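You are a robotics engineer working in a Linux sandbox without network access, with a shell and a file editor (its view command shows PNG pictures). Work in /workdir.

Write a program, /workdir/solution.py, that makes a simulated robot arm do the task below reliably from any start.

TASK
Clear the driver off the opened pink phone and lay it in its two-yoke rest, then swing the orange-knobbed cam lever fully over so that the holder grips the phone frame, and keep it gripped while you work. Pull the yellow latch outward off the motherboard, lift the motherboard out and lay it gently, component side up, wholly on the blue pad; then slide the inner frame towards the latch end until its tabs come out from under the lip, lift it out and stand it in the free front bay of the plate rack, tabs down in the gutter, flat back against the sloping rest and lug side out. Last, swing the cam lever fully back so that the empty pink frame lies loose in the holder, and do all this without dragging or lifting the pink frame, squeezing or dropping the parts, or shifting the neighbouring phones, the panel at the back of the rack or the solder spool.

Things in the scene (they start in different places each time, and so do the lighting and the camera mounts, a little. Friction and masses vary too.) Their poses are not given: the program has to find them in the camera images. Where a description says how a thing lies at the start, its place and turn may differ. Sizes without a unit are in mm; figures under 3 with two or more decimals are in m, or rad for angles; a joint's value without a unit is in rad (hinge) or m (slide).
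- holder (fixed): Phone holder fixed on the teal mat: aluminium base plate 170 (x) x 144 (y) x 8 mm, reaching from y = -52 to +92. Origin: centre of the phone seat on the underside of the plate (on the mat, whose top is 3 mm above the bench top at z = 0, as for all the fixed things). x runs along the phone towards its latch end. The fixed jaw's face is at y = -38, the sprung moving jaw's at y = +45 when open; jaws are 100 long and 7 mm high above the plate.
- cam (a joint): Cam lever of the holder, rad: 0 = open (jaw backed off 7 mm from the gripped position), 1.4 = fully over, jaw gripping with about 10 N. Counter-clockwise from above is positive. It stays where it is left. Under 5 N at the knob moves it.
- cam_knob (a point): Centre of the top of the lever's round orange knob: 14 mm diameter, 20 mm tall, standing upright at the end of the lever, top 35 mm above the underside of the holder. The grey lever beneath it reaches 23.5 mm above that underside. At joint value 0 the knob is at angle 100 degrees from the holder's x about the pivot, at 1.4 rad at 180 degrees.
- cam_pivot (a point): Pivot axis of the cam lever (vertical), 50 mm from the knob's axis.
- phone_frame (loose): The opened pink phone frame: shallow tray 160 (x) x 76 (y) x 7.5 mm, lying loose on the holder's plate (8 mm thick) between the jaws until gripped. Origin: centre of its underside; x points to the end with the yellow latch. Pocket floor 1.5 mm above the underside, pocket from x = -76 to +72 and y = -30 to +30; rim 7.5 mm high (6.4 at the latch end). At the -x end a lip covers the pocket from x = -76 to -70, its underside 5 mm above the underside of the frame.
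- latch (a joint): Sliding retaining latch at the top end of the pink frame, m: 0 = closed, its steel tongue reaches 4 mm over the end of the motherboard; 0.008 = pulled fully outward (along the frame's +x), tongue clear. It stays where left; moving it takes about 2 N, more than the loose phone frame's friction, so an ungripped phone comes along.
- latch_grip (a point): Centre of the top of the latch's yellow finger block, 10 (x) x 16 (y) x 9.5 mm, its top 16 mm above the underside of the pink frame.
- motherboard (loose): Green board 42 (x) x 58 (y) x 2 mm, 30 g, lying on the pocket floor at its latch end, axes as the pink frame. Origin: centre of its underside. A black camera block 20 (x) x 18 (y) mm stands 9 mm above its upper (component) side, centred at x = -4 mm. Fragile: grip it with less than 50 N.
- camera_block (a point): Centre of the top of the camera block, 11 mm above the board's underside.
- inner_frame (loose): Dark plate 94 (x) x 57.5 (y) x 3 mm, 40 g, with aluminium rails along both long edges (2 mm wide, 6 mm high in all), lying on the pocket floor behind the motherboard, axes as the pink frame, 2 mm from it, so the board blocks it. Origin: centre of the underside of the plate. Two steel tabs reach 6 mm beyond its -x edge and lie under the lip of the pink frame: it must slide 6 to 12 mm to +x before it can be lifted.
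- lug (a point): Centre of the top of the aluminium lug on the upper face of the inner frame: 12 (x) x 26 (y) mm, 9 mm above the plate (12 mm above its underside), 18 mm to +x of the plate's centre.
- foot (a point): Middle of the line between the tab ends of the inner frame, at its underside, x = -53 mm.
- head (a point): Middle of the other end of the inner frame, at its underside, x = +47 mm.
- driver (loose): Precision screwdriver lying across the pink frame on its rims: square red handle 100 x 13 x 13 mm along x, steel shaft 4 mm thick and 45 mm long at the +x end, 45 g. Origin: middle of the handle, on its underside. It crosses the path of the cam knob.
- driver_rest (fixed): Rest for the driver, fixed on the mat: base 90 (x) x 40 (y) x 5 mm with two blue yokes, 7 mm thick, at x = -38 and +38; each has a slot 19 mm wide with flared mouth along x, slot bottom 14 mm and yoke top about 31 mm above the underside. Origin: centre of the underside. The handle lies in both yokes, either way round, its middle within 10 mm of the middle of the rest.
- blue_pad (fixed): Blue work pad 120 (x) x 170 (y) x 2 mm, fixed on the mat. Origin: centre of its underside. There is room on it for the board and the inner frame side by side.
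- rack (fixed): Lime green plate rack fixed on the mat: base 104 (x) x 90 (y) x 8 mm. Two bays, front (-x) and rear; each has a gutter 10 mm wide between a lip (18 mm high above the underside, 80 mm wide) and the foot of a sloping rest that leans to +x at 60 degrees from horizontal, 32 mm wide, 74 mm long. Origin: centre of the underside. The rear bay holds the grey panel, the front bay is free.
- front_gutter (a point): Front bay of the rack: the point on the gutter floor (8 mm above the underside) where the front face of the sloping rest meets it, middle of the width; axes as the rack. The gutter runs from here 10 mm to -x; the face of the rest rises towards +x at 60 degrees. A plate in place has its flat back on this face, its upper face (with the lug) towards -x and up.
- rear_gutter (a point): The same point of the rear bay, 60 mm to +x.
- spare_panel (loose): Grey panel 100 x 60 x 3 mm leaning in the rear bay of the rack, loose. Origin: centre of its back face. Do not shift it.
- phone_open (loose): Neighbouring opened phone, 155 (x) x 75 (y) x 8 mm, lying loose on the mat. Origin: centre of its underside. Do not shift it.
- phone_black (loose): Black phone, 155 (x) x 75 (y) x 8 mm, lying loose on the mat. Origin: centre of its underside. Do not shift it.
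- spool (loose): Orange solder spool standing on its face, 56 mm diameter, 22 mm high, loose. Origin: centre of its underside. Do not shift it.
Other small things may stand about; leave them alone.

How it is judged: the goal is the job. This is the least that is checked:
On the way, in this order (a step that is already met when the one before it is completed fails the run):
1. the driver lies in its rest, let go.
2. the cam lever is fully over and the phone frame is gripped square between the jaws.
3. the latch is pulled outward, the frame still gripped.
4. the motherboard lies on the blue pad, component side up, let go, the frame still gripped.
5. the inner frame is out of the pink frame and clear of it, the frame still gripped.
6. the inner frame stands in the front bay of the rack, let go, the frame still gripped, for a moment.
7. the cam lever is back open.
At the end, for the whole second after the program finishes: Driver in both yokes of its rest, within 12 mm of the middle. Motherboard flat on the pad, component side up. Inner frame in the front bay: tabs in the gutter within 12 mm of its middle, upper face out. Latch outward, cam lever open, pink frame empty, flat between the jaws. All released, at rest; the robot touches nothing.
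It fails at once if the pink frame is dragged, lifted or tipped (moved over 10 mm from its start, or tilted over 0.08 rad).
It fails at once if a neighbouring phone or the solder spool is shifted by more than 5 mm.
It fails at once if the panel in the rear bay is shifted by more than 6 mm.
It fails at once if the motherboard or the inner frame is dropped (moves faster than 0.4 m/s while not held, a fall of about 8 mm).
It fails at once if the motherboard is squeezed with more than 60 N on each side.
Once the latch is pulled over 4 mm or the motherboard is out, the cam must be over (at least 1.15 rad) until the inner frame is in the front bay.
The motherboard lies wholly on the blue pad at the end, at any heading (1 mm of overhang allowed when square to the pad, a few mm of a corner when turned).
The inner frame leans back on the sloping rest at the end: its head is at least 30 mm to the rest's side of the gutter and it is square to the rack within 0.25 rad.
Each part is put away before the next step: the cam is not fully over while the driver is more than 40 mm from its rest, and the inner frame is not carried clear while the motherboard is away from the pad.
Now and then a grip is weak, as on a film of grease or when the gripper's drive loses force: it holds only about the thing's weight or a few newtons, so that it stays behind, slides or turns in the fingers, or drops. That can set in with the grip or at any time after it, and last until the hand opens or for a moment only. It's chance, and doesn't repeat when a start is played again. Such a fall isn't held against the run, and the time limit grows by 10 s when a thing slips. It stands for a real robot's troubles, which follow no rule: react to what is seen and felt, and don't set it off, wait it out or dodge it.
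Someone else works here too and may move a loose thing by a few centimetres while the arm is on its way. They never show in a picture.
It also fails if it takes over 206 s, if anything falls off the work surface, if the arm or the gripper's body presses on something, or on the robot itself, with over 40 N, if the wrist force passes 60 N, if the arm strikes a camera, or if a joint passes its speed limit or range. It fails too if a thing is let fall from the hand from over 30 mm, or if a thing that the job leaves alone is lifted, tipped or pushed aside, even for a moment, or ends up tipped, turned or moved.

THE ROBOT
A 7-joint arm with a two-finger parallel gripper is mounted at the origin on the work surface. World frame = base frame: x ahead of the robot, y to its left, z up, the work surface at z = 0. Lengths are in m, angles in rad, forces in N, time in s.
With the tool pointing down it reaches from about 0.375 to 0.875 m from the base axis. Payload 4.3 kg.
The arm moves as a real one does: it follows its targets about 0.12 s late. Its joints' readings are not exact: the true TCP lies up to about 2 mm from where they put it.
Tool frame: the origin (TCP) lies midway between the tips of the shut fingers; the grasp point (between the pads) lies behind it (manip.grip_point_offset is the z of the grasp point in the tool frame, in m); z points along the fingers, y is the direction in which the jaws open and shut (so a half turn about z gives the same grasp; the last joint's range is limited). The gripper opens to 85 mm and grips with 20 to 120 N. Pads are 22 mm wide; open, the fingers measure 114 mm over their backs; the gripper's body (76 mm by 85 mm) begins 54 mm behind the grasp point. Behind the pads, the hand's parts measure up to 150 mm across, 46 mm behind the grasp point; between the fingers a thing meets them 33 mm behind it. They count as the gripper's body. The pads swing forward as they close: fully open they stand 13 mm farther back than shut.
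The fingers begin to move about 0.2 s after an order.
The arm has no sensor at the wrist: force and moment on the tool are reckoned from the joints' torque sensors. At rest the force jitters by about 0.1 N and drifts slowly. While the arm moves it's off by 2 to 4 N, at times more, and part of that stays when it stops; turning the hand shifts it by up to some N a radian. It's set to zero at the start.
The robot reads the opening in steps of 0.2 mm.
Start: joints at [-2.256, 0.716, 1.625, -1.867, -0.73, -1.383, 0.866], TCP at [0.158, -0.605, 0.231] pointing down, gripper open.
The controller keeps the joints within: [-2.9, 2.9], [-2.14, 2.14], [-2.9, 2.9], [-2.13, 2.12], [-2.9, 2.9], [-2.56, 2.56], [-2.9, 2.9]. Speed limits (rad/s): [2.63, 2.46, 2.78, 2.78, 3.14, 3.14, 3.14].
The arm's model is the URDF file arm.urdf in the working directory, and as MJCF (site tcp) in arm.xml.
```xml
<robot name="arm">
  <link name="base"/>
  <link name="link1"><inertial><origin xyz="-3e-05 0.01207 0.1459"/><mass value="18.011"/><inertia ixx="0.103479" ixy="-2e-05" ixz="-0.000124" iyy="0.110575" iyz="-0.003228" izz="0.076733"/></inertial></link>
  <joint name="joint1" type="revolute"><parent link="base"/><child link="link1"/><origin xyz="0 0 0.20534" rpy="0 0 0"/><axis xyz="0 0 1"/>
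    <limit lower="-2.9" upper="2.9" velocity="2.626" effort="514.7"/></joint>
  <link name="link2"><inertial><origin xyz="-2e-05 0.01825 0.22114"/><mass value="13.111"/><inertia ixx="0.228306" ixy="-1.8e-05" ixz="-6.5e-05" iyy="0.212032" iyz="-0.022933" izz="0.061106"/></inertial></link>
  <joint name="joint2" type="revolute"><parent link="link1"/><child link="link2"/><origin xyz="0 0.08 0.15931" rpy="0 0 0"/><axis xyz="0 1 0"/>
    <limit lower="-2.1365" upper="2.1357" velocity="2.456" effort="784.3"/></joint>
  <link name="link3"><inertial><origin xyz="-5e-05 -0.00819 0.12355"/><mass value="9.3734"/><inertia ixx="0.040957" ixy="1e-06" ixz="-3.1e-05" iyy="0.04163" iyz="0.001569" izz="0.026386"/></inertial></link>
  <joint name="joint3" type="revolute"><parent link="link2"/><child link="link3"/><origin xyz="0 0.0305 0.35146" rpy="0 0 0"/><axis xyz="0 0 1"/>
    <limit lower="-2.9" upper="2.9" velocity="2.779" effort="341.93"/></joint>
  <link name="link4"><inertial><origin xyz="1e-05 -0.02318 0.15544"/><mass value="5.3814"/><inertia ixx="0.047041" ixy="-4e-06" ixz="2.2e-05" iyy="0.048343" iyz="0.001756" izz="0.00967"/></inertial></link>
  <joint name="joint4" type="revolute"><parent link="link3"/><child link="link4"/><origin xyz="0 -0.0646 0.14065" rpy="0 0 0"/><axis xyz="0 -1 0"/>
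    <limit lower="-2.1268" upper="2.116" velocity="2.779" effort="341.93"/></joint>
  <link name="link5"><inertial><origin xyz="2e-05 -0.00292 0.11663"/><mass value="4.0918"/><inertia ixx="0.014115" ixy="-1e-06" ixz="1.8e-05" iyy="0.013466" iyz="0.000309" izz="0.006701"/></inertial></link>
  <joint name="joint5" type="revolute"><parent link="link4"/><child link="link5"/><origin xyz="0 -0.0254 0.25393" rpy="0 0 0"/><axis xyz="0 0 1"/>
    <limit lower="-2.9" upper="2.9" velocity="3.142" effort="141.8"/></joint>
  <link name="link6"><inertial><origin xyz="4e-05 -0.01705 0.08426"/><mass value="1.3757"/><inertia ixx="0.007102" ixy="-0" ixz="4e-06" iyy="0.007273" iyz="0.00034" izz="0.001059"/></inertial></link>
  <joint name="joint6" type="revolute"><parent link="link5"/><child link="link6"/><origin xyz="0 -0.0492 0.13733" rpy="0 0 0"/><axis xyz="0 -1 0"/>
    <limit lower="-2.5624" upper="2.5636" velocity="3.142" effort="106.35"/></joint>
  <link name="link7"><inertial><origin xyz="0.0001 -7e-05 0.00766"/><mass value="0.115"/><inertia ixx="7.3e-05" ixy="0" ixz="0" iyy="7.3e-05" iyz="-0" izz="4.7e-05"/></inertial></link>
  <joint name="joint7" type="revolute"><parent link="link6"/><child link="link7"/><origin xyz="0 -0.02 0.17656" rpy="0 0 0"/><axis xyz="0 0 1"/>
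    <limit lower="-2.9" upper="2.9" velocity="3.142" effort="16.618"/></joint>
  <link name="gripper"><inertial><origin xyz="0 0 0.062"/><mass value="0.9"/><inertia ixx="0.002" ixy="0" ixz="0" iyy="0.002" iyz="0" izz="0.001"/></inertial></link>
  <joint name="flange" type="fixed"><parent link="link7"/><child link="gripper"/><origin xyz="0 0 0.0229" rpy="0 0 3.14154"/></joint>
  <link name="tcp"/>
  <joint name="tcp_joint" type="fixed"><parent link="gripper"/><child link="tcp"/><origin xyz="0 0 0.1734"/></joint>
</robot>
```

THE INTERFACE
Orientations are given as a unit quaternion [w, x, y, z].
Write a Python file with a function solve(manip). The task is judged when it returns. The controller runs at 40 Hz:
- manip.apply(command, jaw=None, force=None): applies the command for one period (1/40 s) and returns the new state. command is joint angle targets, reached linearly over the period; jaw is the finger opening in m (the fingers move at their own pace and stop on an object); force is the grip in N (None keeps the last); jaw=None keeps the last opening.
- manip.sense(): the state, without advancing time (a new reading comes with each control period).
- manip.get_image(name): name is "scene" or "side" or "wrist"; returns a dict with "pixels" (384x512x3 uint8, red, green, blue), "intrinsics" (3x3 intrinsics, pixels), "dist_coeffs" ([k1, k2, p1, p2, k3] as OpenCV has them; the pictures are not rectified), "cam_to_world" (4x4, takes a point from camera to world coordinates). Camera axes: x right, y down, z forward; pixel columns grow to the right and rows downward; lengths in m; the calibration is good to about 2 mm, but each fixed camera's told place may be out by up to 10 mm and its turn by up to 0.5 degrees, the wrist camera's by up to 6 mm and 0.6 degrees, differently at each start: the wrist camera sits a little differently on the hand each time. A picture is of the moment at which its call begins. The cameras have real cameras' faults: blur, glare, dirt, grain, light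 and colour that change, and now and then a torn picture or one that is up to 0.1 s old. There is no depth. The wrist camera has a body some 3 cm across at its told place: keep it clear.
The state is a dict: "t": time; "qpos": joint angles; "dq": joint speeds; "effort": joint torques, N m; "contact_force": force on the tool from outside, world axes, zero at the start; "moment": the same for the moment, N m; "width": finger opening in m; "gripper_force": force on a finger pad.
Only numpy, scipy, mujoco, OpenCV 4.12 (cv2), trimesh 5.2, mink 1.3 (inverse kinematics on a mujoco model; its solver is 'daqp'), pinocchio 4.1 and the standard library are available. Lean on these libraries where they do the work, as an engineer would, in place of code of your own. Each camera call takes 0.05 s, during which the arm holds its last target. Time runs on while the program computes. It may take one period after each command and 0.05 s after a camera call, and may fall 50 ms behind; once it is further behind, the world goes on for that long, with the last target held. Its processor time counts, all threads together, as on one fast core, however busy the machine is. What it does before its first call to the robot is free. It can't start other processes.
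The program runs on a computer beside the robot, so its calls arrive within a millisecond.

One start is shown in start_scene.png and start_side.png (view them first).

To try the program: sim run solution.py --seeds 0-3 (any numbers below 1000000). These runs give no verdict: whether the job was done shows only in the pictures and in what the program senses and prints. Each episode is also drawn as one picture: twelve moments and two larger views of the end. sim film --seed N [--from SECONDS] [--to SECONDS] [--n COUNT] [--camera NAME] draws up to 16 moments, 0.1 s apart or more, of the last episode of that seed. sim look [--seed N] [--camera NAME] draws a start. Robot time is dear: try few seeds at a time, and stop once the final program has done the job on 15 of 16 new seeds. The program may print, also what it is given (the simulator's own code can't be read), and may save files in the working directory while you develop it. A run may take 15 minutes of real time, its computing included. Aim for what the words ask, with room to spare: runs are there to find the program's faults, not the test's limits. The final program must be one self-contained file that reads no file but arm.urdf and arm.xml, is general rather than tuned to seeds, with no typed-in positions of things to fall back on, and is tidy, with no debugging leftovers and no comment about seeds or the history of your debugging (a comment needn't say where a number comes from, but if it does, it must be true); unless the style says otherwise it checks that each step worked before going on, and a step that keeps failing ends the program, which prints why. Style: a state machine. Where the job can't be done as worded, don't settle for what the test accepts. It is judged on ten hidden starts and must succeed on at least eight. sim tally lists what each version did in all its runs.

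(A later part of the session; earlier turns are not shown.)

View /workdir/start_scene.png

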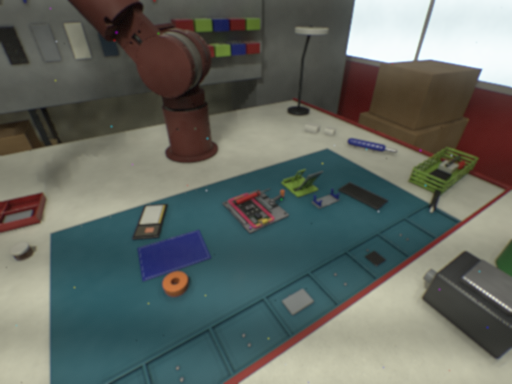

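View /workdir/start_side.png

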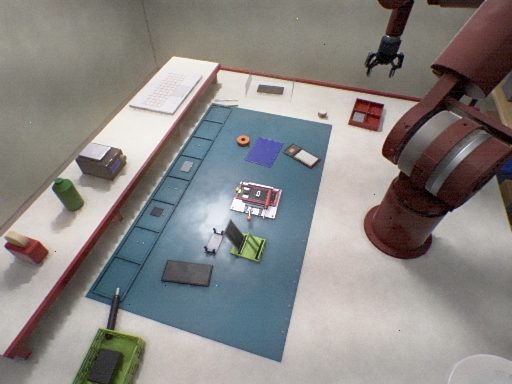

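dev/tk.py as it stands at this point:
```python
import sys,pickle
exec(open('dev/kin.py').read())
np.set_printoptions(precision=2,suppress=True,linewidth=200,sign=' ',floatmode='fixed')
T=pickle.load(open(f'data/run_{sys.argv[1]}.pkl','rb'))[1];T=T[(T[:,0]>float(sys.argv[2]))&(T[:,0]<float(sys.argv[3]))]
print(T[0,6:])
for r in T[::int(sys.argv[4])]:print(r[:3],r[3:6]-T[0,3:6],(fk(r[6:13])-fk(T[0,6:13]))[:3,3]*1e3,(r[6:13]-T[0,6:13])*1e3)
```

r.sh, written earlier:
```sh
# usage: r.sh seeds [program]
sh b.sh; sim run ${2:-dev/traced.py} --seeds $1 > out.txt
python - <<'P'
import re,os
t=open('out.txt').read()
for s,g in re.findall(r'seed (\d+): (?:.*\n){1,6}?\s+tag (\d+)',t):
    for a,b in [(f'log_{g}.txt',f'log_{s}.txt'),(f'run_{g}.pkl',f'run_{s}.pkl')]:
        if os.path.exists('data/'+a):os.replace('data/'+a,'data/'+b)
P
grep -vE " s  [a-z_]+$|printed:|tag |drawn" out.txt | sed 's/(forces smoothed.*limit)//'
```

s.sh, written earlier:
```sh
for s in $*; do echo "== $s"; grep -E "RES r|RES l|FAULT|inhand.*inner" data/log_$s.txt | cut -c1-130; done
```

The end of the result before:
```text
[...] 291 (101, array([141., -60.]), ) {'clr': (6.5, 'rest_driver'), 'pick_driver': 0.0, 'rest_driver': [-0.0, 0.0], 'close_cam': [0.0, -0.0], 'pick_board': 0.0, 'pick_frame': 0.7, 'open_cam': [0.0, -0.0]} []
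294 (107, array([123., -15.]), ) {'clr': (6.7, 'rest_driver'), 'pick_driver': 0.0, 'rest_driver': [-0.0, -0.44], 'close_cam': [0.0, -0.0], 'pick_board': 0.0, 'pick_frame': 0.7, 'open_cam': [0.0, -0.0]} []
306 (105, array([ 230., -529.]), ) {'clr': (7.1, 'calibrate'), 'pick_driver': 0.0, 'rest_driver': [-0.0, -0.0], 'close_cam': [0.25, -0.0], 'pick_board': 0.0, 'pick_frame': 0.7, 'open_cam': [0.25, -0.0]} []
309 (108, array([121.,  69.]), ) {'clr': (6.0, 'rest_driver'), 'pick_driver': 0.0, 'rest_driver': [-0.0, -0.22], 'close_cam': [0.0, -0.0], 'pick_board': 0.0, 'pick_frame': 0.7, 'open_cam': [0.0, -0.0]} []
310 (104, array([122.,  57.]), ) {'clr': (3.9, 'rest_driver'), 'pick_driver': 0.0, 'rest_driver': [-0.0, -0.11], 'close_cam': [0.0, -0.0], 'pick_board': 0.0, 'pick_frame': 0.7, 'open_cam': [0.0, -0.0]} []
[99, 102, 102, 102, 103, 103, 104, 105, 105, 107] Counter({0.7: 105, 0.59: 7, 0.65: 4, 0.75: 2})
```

```bash
cd /workdir; sh r.sh 105,45,258,276; sh s.sh 105 45 258 276; grep drawn out.txt
```

```text
seed 105: ran (126.54 s, 3.19 s of it while the program computed)
  peaks : {'wrist_N': 18.2, 'joint_speed': 0.69}
    The job is done.
seed 45: ran (126.87 s, 3.45 s of it while the program computed)
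  peaks : {'wrist_N': 13.65, 'joint_speed': 0.69}
    The job is done.
seed 258: ran (141.76 s, 3.38 s of it while the program computed)
  peaks : {'wrist_N': 14.1, 'joint_speed': 0.69}
    The job is done.
seed 276: ran (144.45 s, 3.67 s of it while the program computed)
  peaks : {'wrist_N': 22.48, 'joint_speed': 0.69}
      90.4 s  pick_frame failed: the grip has gone weak
     130.6 s  open_cam failed: the hand knocked against something
    The job is done.
4 run
== 105
  42.0 RES rest_driver [-0.07  2.78  0.01 -0.    0.    0.  ]
  82.0 RES lay_board [-0.01 33.27  1.98 -3.13  0.    0.  ]
  91.4    inhand 26 inner frame [ 0.37 -0.37  0.79  0.    0.    0.  ] 0.689
  92.7    inhand 27 inner frame [ 0.22 -0.3   0.78  0.    0.    0.  ] 0.679
  96.3    inhand 28 inner frame [-0.16 -0.39  0.69  0.   -0.    0.  ] 0.826
 105.1 RES rack_frame [1.84 0.01 1.13 0.   0.   0.  ]
== 45
  44.9 RES rest_driver [ 1.2   2.95 -0.    3.14  0.    0.  ]
  84.7 RES lay_board [-0.44 33.97  1.98 -3.14  0.    0.  ]
  93.5    inhand 26 inner frame [ 0.01  0.11 -0.3   0.   -0.03  0.  ] 0.685
  94.8    inhand 27 inner frame [-0.48  0.09  0.82  0.    0.    0.  ] 0.764
  97.6    inhand 28 inner frame [ 0.37 -0.14  0.82  0.   -0.01  0.  ] 0.774
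 106.3 RES rack_frame [ 2.15  0.04  1.08  0.   -0.01  0.  ]
== 258
  42.2 RES rest_driver [-0.16  1.78  0.   -0.01  0.    0.  ]
  82.2 RES lay_board [  0.57 -34.12   1.97  -0.     0.     0.  ]
  90.3    inhand 26 inner frame [-0.09  0.6  -0.15 -0.   -0.01  0.  ] 0.81
  91.7    inhand 27 inner frame [ 0.01  0.55 -0.01 -0.   -0.01  0.  ] 0.813
  94.6    inhand 28 inner frame [-0.07  0.48 -0.19 -0.   -0.01  0.  ] 0.813
 107.2    inhand 32 inner frame [ 0.26  0.39  0.14 -0.    0.   -0.  ] 0.793
 112.4    inhand 33 inner frame [-0.33  0.25 -0.28  0.   -0.    0.  ] 0.856
 120.7 RES rack_frame [ 1.48  0.24  0.88 -0.   -0.    0.01]
== 276
  41.6 RES rest_driver [-0.08  0.29  0.02 -0.    0.    0.  ]
  82.6 RES lay_board [ -0.07 -34.43   1.99   0.     0.     0.  ]
  90.4 FAULT pick_frame the grip has gone weak
 102.0    inhand 28 inner frame [0.44 0.06 1.07 0.   0.   0.  ] 0.714
 103.4    inhand 29 inner frame [ 0.83  0.08  0.58  0.   -0.03  0.  ] 0.724
 107.0    inhand 30 inner frame [ 0.   -0.11  0.72  0.   -0.01  0.  ] 0.833
 115.7 RES rack_frame [ 1.39 -0.31  0.74  0.   -0.01 -0.  ]
 130.6 FAULT open_cam the hand knocked against something
seed 45 drawn, picture: /workdir/pics/film_50_45.png
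seed 105 drawn, picture: /workdir/pics/film_50_105.png
seed 258 drawn, picture: /workdir/pics/film_50_258.png
seed 276 drawn, picture: /workdir/pics/film_50_276.png
```

```bash
cd /workdir; grep -A14 -E "> (close|open)_cam" data/log_276.txt | cut -c1-170; python dev/tk.py 276 128 131.5 3; python dev/tk.py 276 46 52 6;  sim film --seed 276 --from 127.5 --to 131.5 --n 9 --camera wrist
```

View /workdir/pics/film_50_276.png

```text
  41.6 > close_cam
  41.6 > cam_angle
  44.6    see 14 cam knob [556.72 132.07   2.04   1.96   0.     0.  ] 0.964
  44.6 < cam_angle 0.023
  47.4   creep [ -0.  -0. -13.]  left [-0. -0. -0.] Fmax [ 0.98 -1.94  1.25] Fend [ 0.98 -1.94  1.25] grip 0.0
  51.6   creep [ 1.   -4.15 -0.  ]  left [ 0.  0. -0.] Fmax [-1.9   9.84  2.37] Fend [-1.9   9.84  2.37] grip 4.209
  52.8 > cam_angle
  54.3    see 15 cam knob [556.61 131.99   2.04  -2.95   0.     0.  ] 1.0
  54.3 < cam_angle 1.399
  55.7    see 16 holder [561.75  51.6    2.06   0.19   0.     0.  ] 0.734
  55.7    see 16 pink frame [559.86  51.14  10.13   0.19   0.     0.  ] 0.993
  55.7 < close_cam None
  55.7 RES close_cam [-1.94 -0.1   8.07 -0.    0.    0.  ]
  55.7 > pull_latch
  55.7 > latch_travel
--
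 121.2 > open_cam
 121.2 > cam_angle
 123.4    see 34 cam knob [556.6  132.04   2.06  -2.95   0.     0.  ] 1.0
 123.4 < cam_angle 1.398
 126.0   creep [  0.   0. -13.]  left [ 0.  0. -0.] Fmax [-0.14 -1.28  1.85] Fend [-0.13 -1.17  1.86] grip 0.0
 130.2   creep [3.96 1.57 0.  ]  left [0. 0. 0.] Fmax [ 2.69 -4.54 -1.68] Fend [-0.11  4.66  0.17] grip 7.992
 130.6 FAULT open_cam the hand knocked against something
 130.6 > free_hand
 131.5   creep [ 0.  0. 15.]  left [0. 0. 0.] Fmax [-1.96 -0.38  0.13] Fend [-0.73 -0.73  0.42] grip 0.0
 131.5 < free_hand None
 131.5 > open_cam
 131.5 > cam_angle
 133.8    see 35 cam knob [556.69 132.09   2.06   1.96   0.     0.  ] 0.929
 133.8 < cam_angle 0.032
 136.6   creep [  0.  -0. -13.]  left [-0. -0. -0.] Fmax [-1.34 -1.42  0.1 ] Fend [-0.82 -1.41  0.06] grip 0.0
 138.3   creep [ 4.07  1.62 -0.  ]  left [0. 0. 0.] Fmax [-3.76 -1.55  1.6 ] Fend [-3.22 -1.55  1.77] grip 1.402
 139.5 > cam_angle
 141.5    see 36 cam knob [556.68 132.11   2.06   1.93   0.     0.  ] 0.929
 141.5 < cam_angle -0.002
 143.1    see 37 pink frame [559.86  51.14  10.06   0.19   0.     0.  ] 1.0
 143.1 < open_cam None
 143.1 RES open_cam [-1.95 -0.1   8.   -0.    0.    0.  ]
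[ 0.40  0.88 -0.32 -1.62  0.69 -0.84  0.90]
[ 128.03   17.07    3.73] [ 0.00  0.00  0.00] [ 0.00  0.00  0.00] [ 0.00  0.00  0.00  0.00  0.00  0.00  0.00]
[ 128.10   17.07    4.66] [-2.87 -0.09  1.42] [ 1.85  2.04 -0.01] [ 1.04 -4.70  0.03 -9.48 15.85 17.00 55.58]
[ 128.18   17.07    5.38] [-3.65  1.95  1.26] [ 3.79  3.99 -0.01] [  2.79  -9.03   0.04 -18.17  30.20  33.67 108.50]
[ 128.25   17.07    5.98] [-4.27  4.59  1.36] [ 5.77  5.83  0.01] [  5.06 -12.95   0.06 -25.95  42.93  49.62 158.05]
[ 128.32   17.07    6.43] [-6.17  6.22  0.90] [ 7.69  7.44  0.03] [  7.58 -16.37   0.07 -32.79  53.98  64.50 203.53]
[ 128.40   17.07    6.77] [-4.07  7.89  0.53] [ 9.50  8.84  0.05] [ 10.17 -19.34   0.09 -38.70  63.32  78.03 244.31]
[ 128.47   17.07    6.99] [-5.13  8.19  0.75] [ 11.11   9.98   0.06] [ 12.65 -21.80   0.10 -43.66  70.97  89.94 279.91]
[ 128.55   17.07    7.13] [-4.92  9.48  0.27] [ 12.55  10.91   0.09] [ 14.88 -23.82   0.13 -47.68  77.09 100.07 309.94]
[ 128.62   17.07    7.20] [-5.04 10.24 -0.62] [ 13.70  11.63   0.08] [ 16.82 -25.36   0.12 -50.84  81.79 108.28 334.30]
[ 128.70   17.07    7.22] [-4.81 10.14  0.47] [ 14.64  12.17   0.10] [ 18.39 -26.53   0.12 -53.17  85.23 114.66 352.97]
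[ 128.78   17.07    7.20] [-4.93 10.23  0.34] [ 15.31  12.56   0.11] [ 19.56 -27.33   0.13 -54.79  87.60 119.20 366.28]
[ 128.85   17.07    7.18] [-4.60 10.67  0.79] [ 15.76  12.80   0.10] [ 20.33 -27.81   0.12 -55.81  89.08 122.15 374.87]
[ 128.93   17.07    7.15] [-4.14 10.92  0.61] [ 15.99  12.95   0.09] [ 20.79 -28.07   0.13 -56.36  89.86 123.77 379.57]
[ 129.00   17.07    7.13] [-3.92 10.78  0.83] [ 16.11  13.02   0.09] [ 21.01 -28.16   0.13 -56.56  90.17 124.47 381.64]
[ 129.07   17.07    5.83] [-1.93  7.42 -0.37] [ 16.04  13.09   0.10] [ 21.28 -28.22   0.08 -56.70  90.16 124.58 383.51]
[ 129.15   17.07    6.32] [-2.29  8.43 -0.55] [ 16.23  13.14   0.07] [ 21.77 -28.38   0.09 -57.04  90.18 125.90 387.96]
[ 129.22   17.07    6.67] [-2.58  9.28  0.50] [ 16.47  13.26   0.06] [ 22.31 -28.63   0.12 -57.54  90.61 127.55 393.39]
[ 129.30   17.07    6.92] [-2.52 10.81  0.68] [ 16.89  13.44   0.06] [ 22.75 -28.89   0.11 -58.09  91.90 129.62 399.12]
[ 129.38   17.07    7.18] [-3.65 11.89  0.98] [ 17.22  13.58   0.05] [ 23.11 -29.18   0.13 -58.73  93.05 131.54 404.97]
[ 129.45   17.07    7.46] [-3.85 13.03  1.80] [ 17.50  13.69   0.05] [ 23.52 -29.49   0.12 -59.37  94.00 133.39 410.79]
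[ 129.53   17.07    7.63] [-4.22 13.82  1.54] [ 17.78  13.81   0.04] [ 23.95 -29.78   0.14 -60.01  94.92 135.25 416.65]
[ 129.60   17.07    7.77] [-4.18 14.70  1.59] [ 18.08  13.94   0.04] [ 24.40 -30.09   0.16 -60.66  95.85 137.17 422.52]
[ 129.68   17.07    7.85] [-4.12 14.59  1.53] [ 18.36  14.06   0.04] [ 24.90 -30.40   0.13 -61.32  96.77 139.08 428.35]
[ 129.75   17.07    7.92] [-3.93 14.88  1.45] [ 18.66  14.19   0.05] [ 25.40 -30.72   0.14 -61.96  97.68 141.02 434.18]
[ 129.82   17.07    7.97] [-4.00 15.54  1.86] [ 18.97  14.32   0.06] [ 25.88 -31.03   0.15 -62.60  98.56 142.96 440.00]
[ 129.90   17.07    8.00] [-4.21 15.69  1.79] [ 19.27  14.44   0.06] [ 26.39 -31.34   0.14 -63.23  99.44 144.91 445.82]
[ 129.97   17.07    8.03] [-4.21 15.76  1.82] [ 19.56  14.58   0.07] [ 26.89 -31.67   0.17 -63.88 100.32 146.83 451.63]
[ 130.05   17.07    8.05] [-4.06 15.97  0.81] [ 19.87  14.69   0.06] [ 27.39 -31.93   0.14 -64.50 101.23 148.78 457.42]
[ 130.12   17.07    8.01] [-4.16 15.55  0.86] [ 20.10  14.79   0.08] [ 27.79 -32.19   0.15 -65.00 101.91 150.28 461.60]
[ 130.20   17.07    8.00] [-3.93 15.17  1.21] [ 20.19  14.83   0.08] [ 27.94 -32.30   0.15 -65.20 102.19 150.89 463.34]
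[ 130.28   17.07    7.81] [-3.60 14.87  1.02] [ 20.19  14.85   0.07] [ 27.99 -32.30   0.15 -65.26 102.25 150.99 463.64]
[ 130.35   17.07    7.81] [-3.50 14.85  1.04] [ 20.19  14.84   0.08] [ 27.99 -32.32   0.14 -65.27 102.25 150.99 463.65]
[ 130.43   22.89    0.00] [ 8.89 -2.87 -2.05] [ 20.39  14.60   0.10] [ 27.84 -32.30  -0.01 -65.21 102.16 151.37 459.82]
[ 130.50   26.00    0.00] [ 9.16 -3.60 -1.96] [ 20.43  14.34   0.10] [ 27.60 -32.31  -0.02 -65.19 101.64 151.36 451.40]
[ 130.57   26.00    0.00] [ 8.96 -3.34 -2.80] [ 20.32  13.75   0.05] [ 27.61 -32.29  -0.02 -65.17  99.15 151.35 441.73]
[ 130.65   26.00    0.00] [ 9.02 -3.34 -2.51] [ 20.19  13.65   0.25] [ 27.62 -32.27  -0.03 -64.18  96.85 149.43 434.97]
[ 130.72   26.00    0.00] [ 9.05 -2.96 -2.87] [ 19.28  13.86   0.42] [ 27.70 -32.36  -0.04 -63.85  95.36 146.33 434.10]
[ 130.80   26.00    0.00] [ 8.68 -3.66 -2.79] [ 18.64  14.31   1.10] [ 28.81 -33.56  -0.04 -63.84  92.86 144.26 434.09]
[ 130.88   26.00    0.00] [ 8.12 -4.03 -3.06] [ 18.33  14.90   2.32] [ 30.30 -35.77  -0.03 -63.84  89.75 142.58 434.43]
[ 130.95   26.00    0.00] [ 8.33 -4.22 -2.35] [ 18.20  15.33   3.82] [ 31.33 -38.46  -0.04 -63.83  86.68 140.72 437.84]
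[ 131.03   26.00    0.00] [ 8.31 -3.83 -1.61] [ 18.17  15.49   5.37] [ 31.79 -41.24  -0.03 -63.85  83.65 138.85 440.89]
[ 131.10   26.00    0.00] [ 8.07 -4.20 -1.70] [ 18.23  15.44   6.89] [ 31.93 -43.97  -0.03 -63.85  80.65 137.11 443.97]
[ 131.18   26.00    0.00] [ 8.29 -3.73 -2.00] [ 18.33  15.31   8.40] [ 31.96 -46.68  -0.04 -63.84  77.62 135.39 447.09]
[ 131.25   26.00    0.00] [ 8.41 -3.99 -1.69] [ 18.39  15.19   9.88] [ 31.98 -49.35  -0.04 -63.84  74.63 133.64 450.15]
[ 131.32   26.00    0.00] [ 7.81 -3.70 -2.69] [ 18.43  15.11  11.37] [ 32.10 -52.02  -0.03 -63.84  71.67 131.91 453.22]
[ 131.40   26.00    0.00] [ 8.04 -3.86 -2.33] [ 18.48  15.07  12.86] [ 32.29 -54.71  -0.05 -63.84  68.73 130.20 456.24]
[ 131.47   26.00    0.00] [ 8.33 -4.49 -2.09] [ 18.78  15.17  14.13] [ 32.49 -56.82  -0.04 -63.41  66.46 128.84 458.40]
[ 0.46  0.84 -0.37 -1.66  0.79 -0.75  1.29]
[ 46.02  26.00   0.00] [ 0.00  0.00  0.00] [ 0.00  0.00  0.00] [ 0.00  0.00  0.00  0.00  0.00  0.00  0.00]
[ 46.17  26.00   0.00] [-0.60 -0.62 -1.23] [-0.55  0.14 -3.22] [-0.82  5.99  0.13  0.39  5.72  1.45 -6.45]
[ 46.32  26.00   0.00] [-0.22 -0.63 -0.99] [-0.19  0.21 -4.09] [-0.83  7.44  0.37  0.37  7.45  3.61 -9.04]
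[ 46.47  26.00   0.00] [-0.64  0.22 -1.01] [-0.14  0.43 -5.52] [ -0.85  10.00   0.45   0.39  10.59   5.42 -12.18]
[ 46.62  26.00   0.00] [ 0.11  0.02 -0.37] [-0.30  0.46 -7.48] [ -1.03  13.47   0.54   0.36  13.97   7.40 -15.69]
[ 46.77  26.00   0.00] [ 0.16 -0.05 -0.75] [-0.29  0.21 -9.36] [ -1.76  16.85   0.56   0.38  17.49   9.36 -19.29]
[ 46.92  26.00   0.00] [ 0.27 -0.27 -0.40] [ -0.34   0.22 -11.14] [ -2.03  20.05   0.56   0.39  21.02  11.27 -22.87]
[ 47.07  26.00   0.00] [ 0.20 -1.45 -0.15] [  0.15   0.47 -12.77] [ -2.21  23.34   0.58   1.31  24.60  13.17 -26.46]
[ 47.22  26.00   0.00] [-0.16 -2.36  0.09] [  0.14   0.50 -14.58] [ -2.48  26.68   0.56   1.49  28.18  15.00 -30.05]
[ 47.37  26.00   0.00] [ 0.97 -2.43 -0.04] [  0.02   0.46 -16.37] [ -2.81  29.89   0.57   1.48  31.63  16.79 -33.40]
[ 47.52  26.00   0.00] [ 0.58 -2.42  0.22] [ -0.04   0.43 -16.87] [ -2.91  30.79   0.57   1.47  32.51  17.21 -34.37]
[ 47.67  23.47   0.00] [ 0.89 -2.31 -0.03] [  0.00   0.45 -16.87] [ -2.91  30.78   0.56   1.47  32.67  17.30 -34.51]
[ 47.82  17.07   0.00] [ 0.77 -2.34 -0.03] [  0.01   0.45 -16.86] [ -2.90  30.77   0.56   1.47  32.67  17.31 -34.52]
[ 47.97  17.07   0.00] [ 0.63 -2.21 -0.19] [  0.02   0.48 -16.86] [ -2.90  30.77   0.57   1.49  32.70  17.30 -34.94]
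[ 48.12  17.07   0.00] [ 0.37 -1.79 -0.19] [ -0.45   0.37 -16.86] [ -3.19  30.89   0.55   1.61  32.00  15.77 -39.12]
[ 48.27  17.07   0.12] [ 0.35 -0.65 -1.05] [ -1.07  -0.19 -16.93] [ -4.86  32.12   0.55   4.02  28.87  10.18 -56.57]
[ 48.42  17.07   1.34] [ 3.22  0.64 -2.51] [ -2.53  -0.99 -16.87] [ -7.75  34.42   0.56   9.08  22.18  -1.89 -94.24]
[ 48.57  17.07   1.45] [ 4.18  0.08 -0.97] [ -5.35  -2.62 -16.91] [ -12.08   38.23    0.56   16.74   10.37  -21.25 -154.35]
[ 48.72  17.07   1.58] [ 4.03  0.22 -1.41] [ -9.05  -5.17 -16.91] [ -17.37   43.87    0.56   28.11   -7.74  -47.74 -235.94]
[ 48.87  17.07   1.67] [ 4.89  1.75 -0.71] [-13.31  -8.86 -16.91] [ -22.80   51.47    0.55   43.19  -32.62  -79.70 -335.01]
[ 49.02  17.07   1.72] [ 4.79  1.82  1.85] [-17.65 -13.71 -16.92] [ -27.36   60.76    0.56   61.33  -63.64 -114.39 -446.04]
[ 49.17  17.07   1.75] [ 4.23  2.83  1.21] [-21.53 -19.54 -16.93] [ -30.25   71.21    0.56   81.40  -99.15 -148.91 -562.89]
[ 49.32  17.07   1.79] [ 3.43  3.13  0.41] [-24.49 -25.89 -16.97] [ -30.83   82.07    0.58  101.92 -136.89 -180.23 -679.22]
[ 49.47  17.07   1.36] [ 2.08  5.61  0.20] [-26.61 -32.89 -16.98] [ -30.81   92.49    0.59  121.00 -173.82 -207.40 -789.05]
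[ 49.62  17.07   1.31] [ 1.27  5.12  0.54] [-27.56 -40.26 -17.07] [ -30.79  101.76    0.59  137.29 -207.67 -228.27 -886.73]
[ 49.77  17.07   1.49] [ 1.68  6.48  1.36] [-27.59 -46.30 -17.13] [ -29.38  109.27    0.60  150.39 -236.23 -242.86 -967.71]
[ 49.92  17.07   1.66] [ 0.77  6.32  0.01] [-27.21 -50.45 -17.15] [  -26.92   114.72     0.62   159.92  -257.92  -252.17 -1028.86]
[ 50.07  17.07   2.05] [ 0.47  5.11  0.45] [-26.81 -52.85 -17.14] [  -24.12   118.12     0.61   165.85  -272.56  -257.26 -1069.03]
[ 50.22  17.07   1.25] [ 3.80  2.94 -0.54] [-26.67 -52.89 -17.05] [  -19.81   119.60     0.57   168.71  -280.74  -259.06 -1090.04]
[ 50.37  17.07   0.01] [ 0.40  2.15 -0.33] [-27.58 -52.38 -16.93] [  -17.25   120.02     0.58   169.11  -283.59  -261.05 -1097.14]
[ 50.52  17.07   0.00] [ 0.12  1.64  0.13] [-28.00 -51.86 -17.00] [  -16.12   120.26     0.57   169.10  -283.72  -261.61 -1101.17]
[ 50.67  17.07   0.15] [ 0.43  2.56 -0.23] [-27.52 -52.39 -16.90] [  -15.22   120.88     0.58   170.69  -287.56  -262.23 -1110.18]
[ 50.82  17.07   1.56] [-0.64  6.72  0.81] [-27.32 -52.73 -16.88] [  -14.56   121.67     0.61   172.20  -290.43  -263.40 -1119.82]
[ 50.97  17.07   1.62] [-0.89  6.50  0.95] [-27.21 -53.65 -16.93] [  -14.04   122.44     0.62   173.25  -294.46  -264.10 -1129.54]
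[ 51.12  17.07   1.59] [-1.40  6.57  0.75] [-27.06 -54.34 -16.92] [  -13.54   123.19     0.63   174.46  -297.94  -265.04 -1139.22]
[ 51.27  17.07   3.24] [-1.71  9.90  0.63] [-26.91 -54.91 -16.93] [  -12.92   123.98     0.64   175.75  -301.22  -266.02 -1148.90]
[ 51.42  17.07   3.83] [-1.20 11.19  1.74] [-26.82 -54.94 -16.97] [  -12.10   124.68     1.19   177.12  -304.24  -267.14 -1158.60]
[ 51.57  17.07   4.21] [-1.50 11.99  2.03] [-26.73 -54.96 -16.99] [  -11.48   125.18     1.44   178.08  -306.15  -267.88 -1164.82]
[ 51.72  17.07   4.29] [-1.51 12.09  1.89] [-26.73 -54.97 -16.99] [  -11.41   125.23     1.44   178.18  -306.35  -267.98 -1165.39]
[ 51.87  26.00   0.00] [ 0.41  2.44  0.16] [-26.69 -55.08 -16.99] [  -11.48   125.24     1.36   178.17  -306.41  -267.90 -1157.59]
picture: /workdir/pics/part_0_276.png
```

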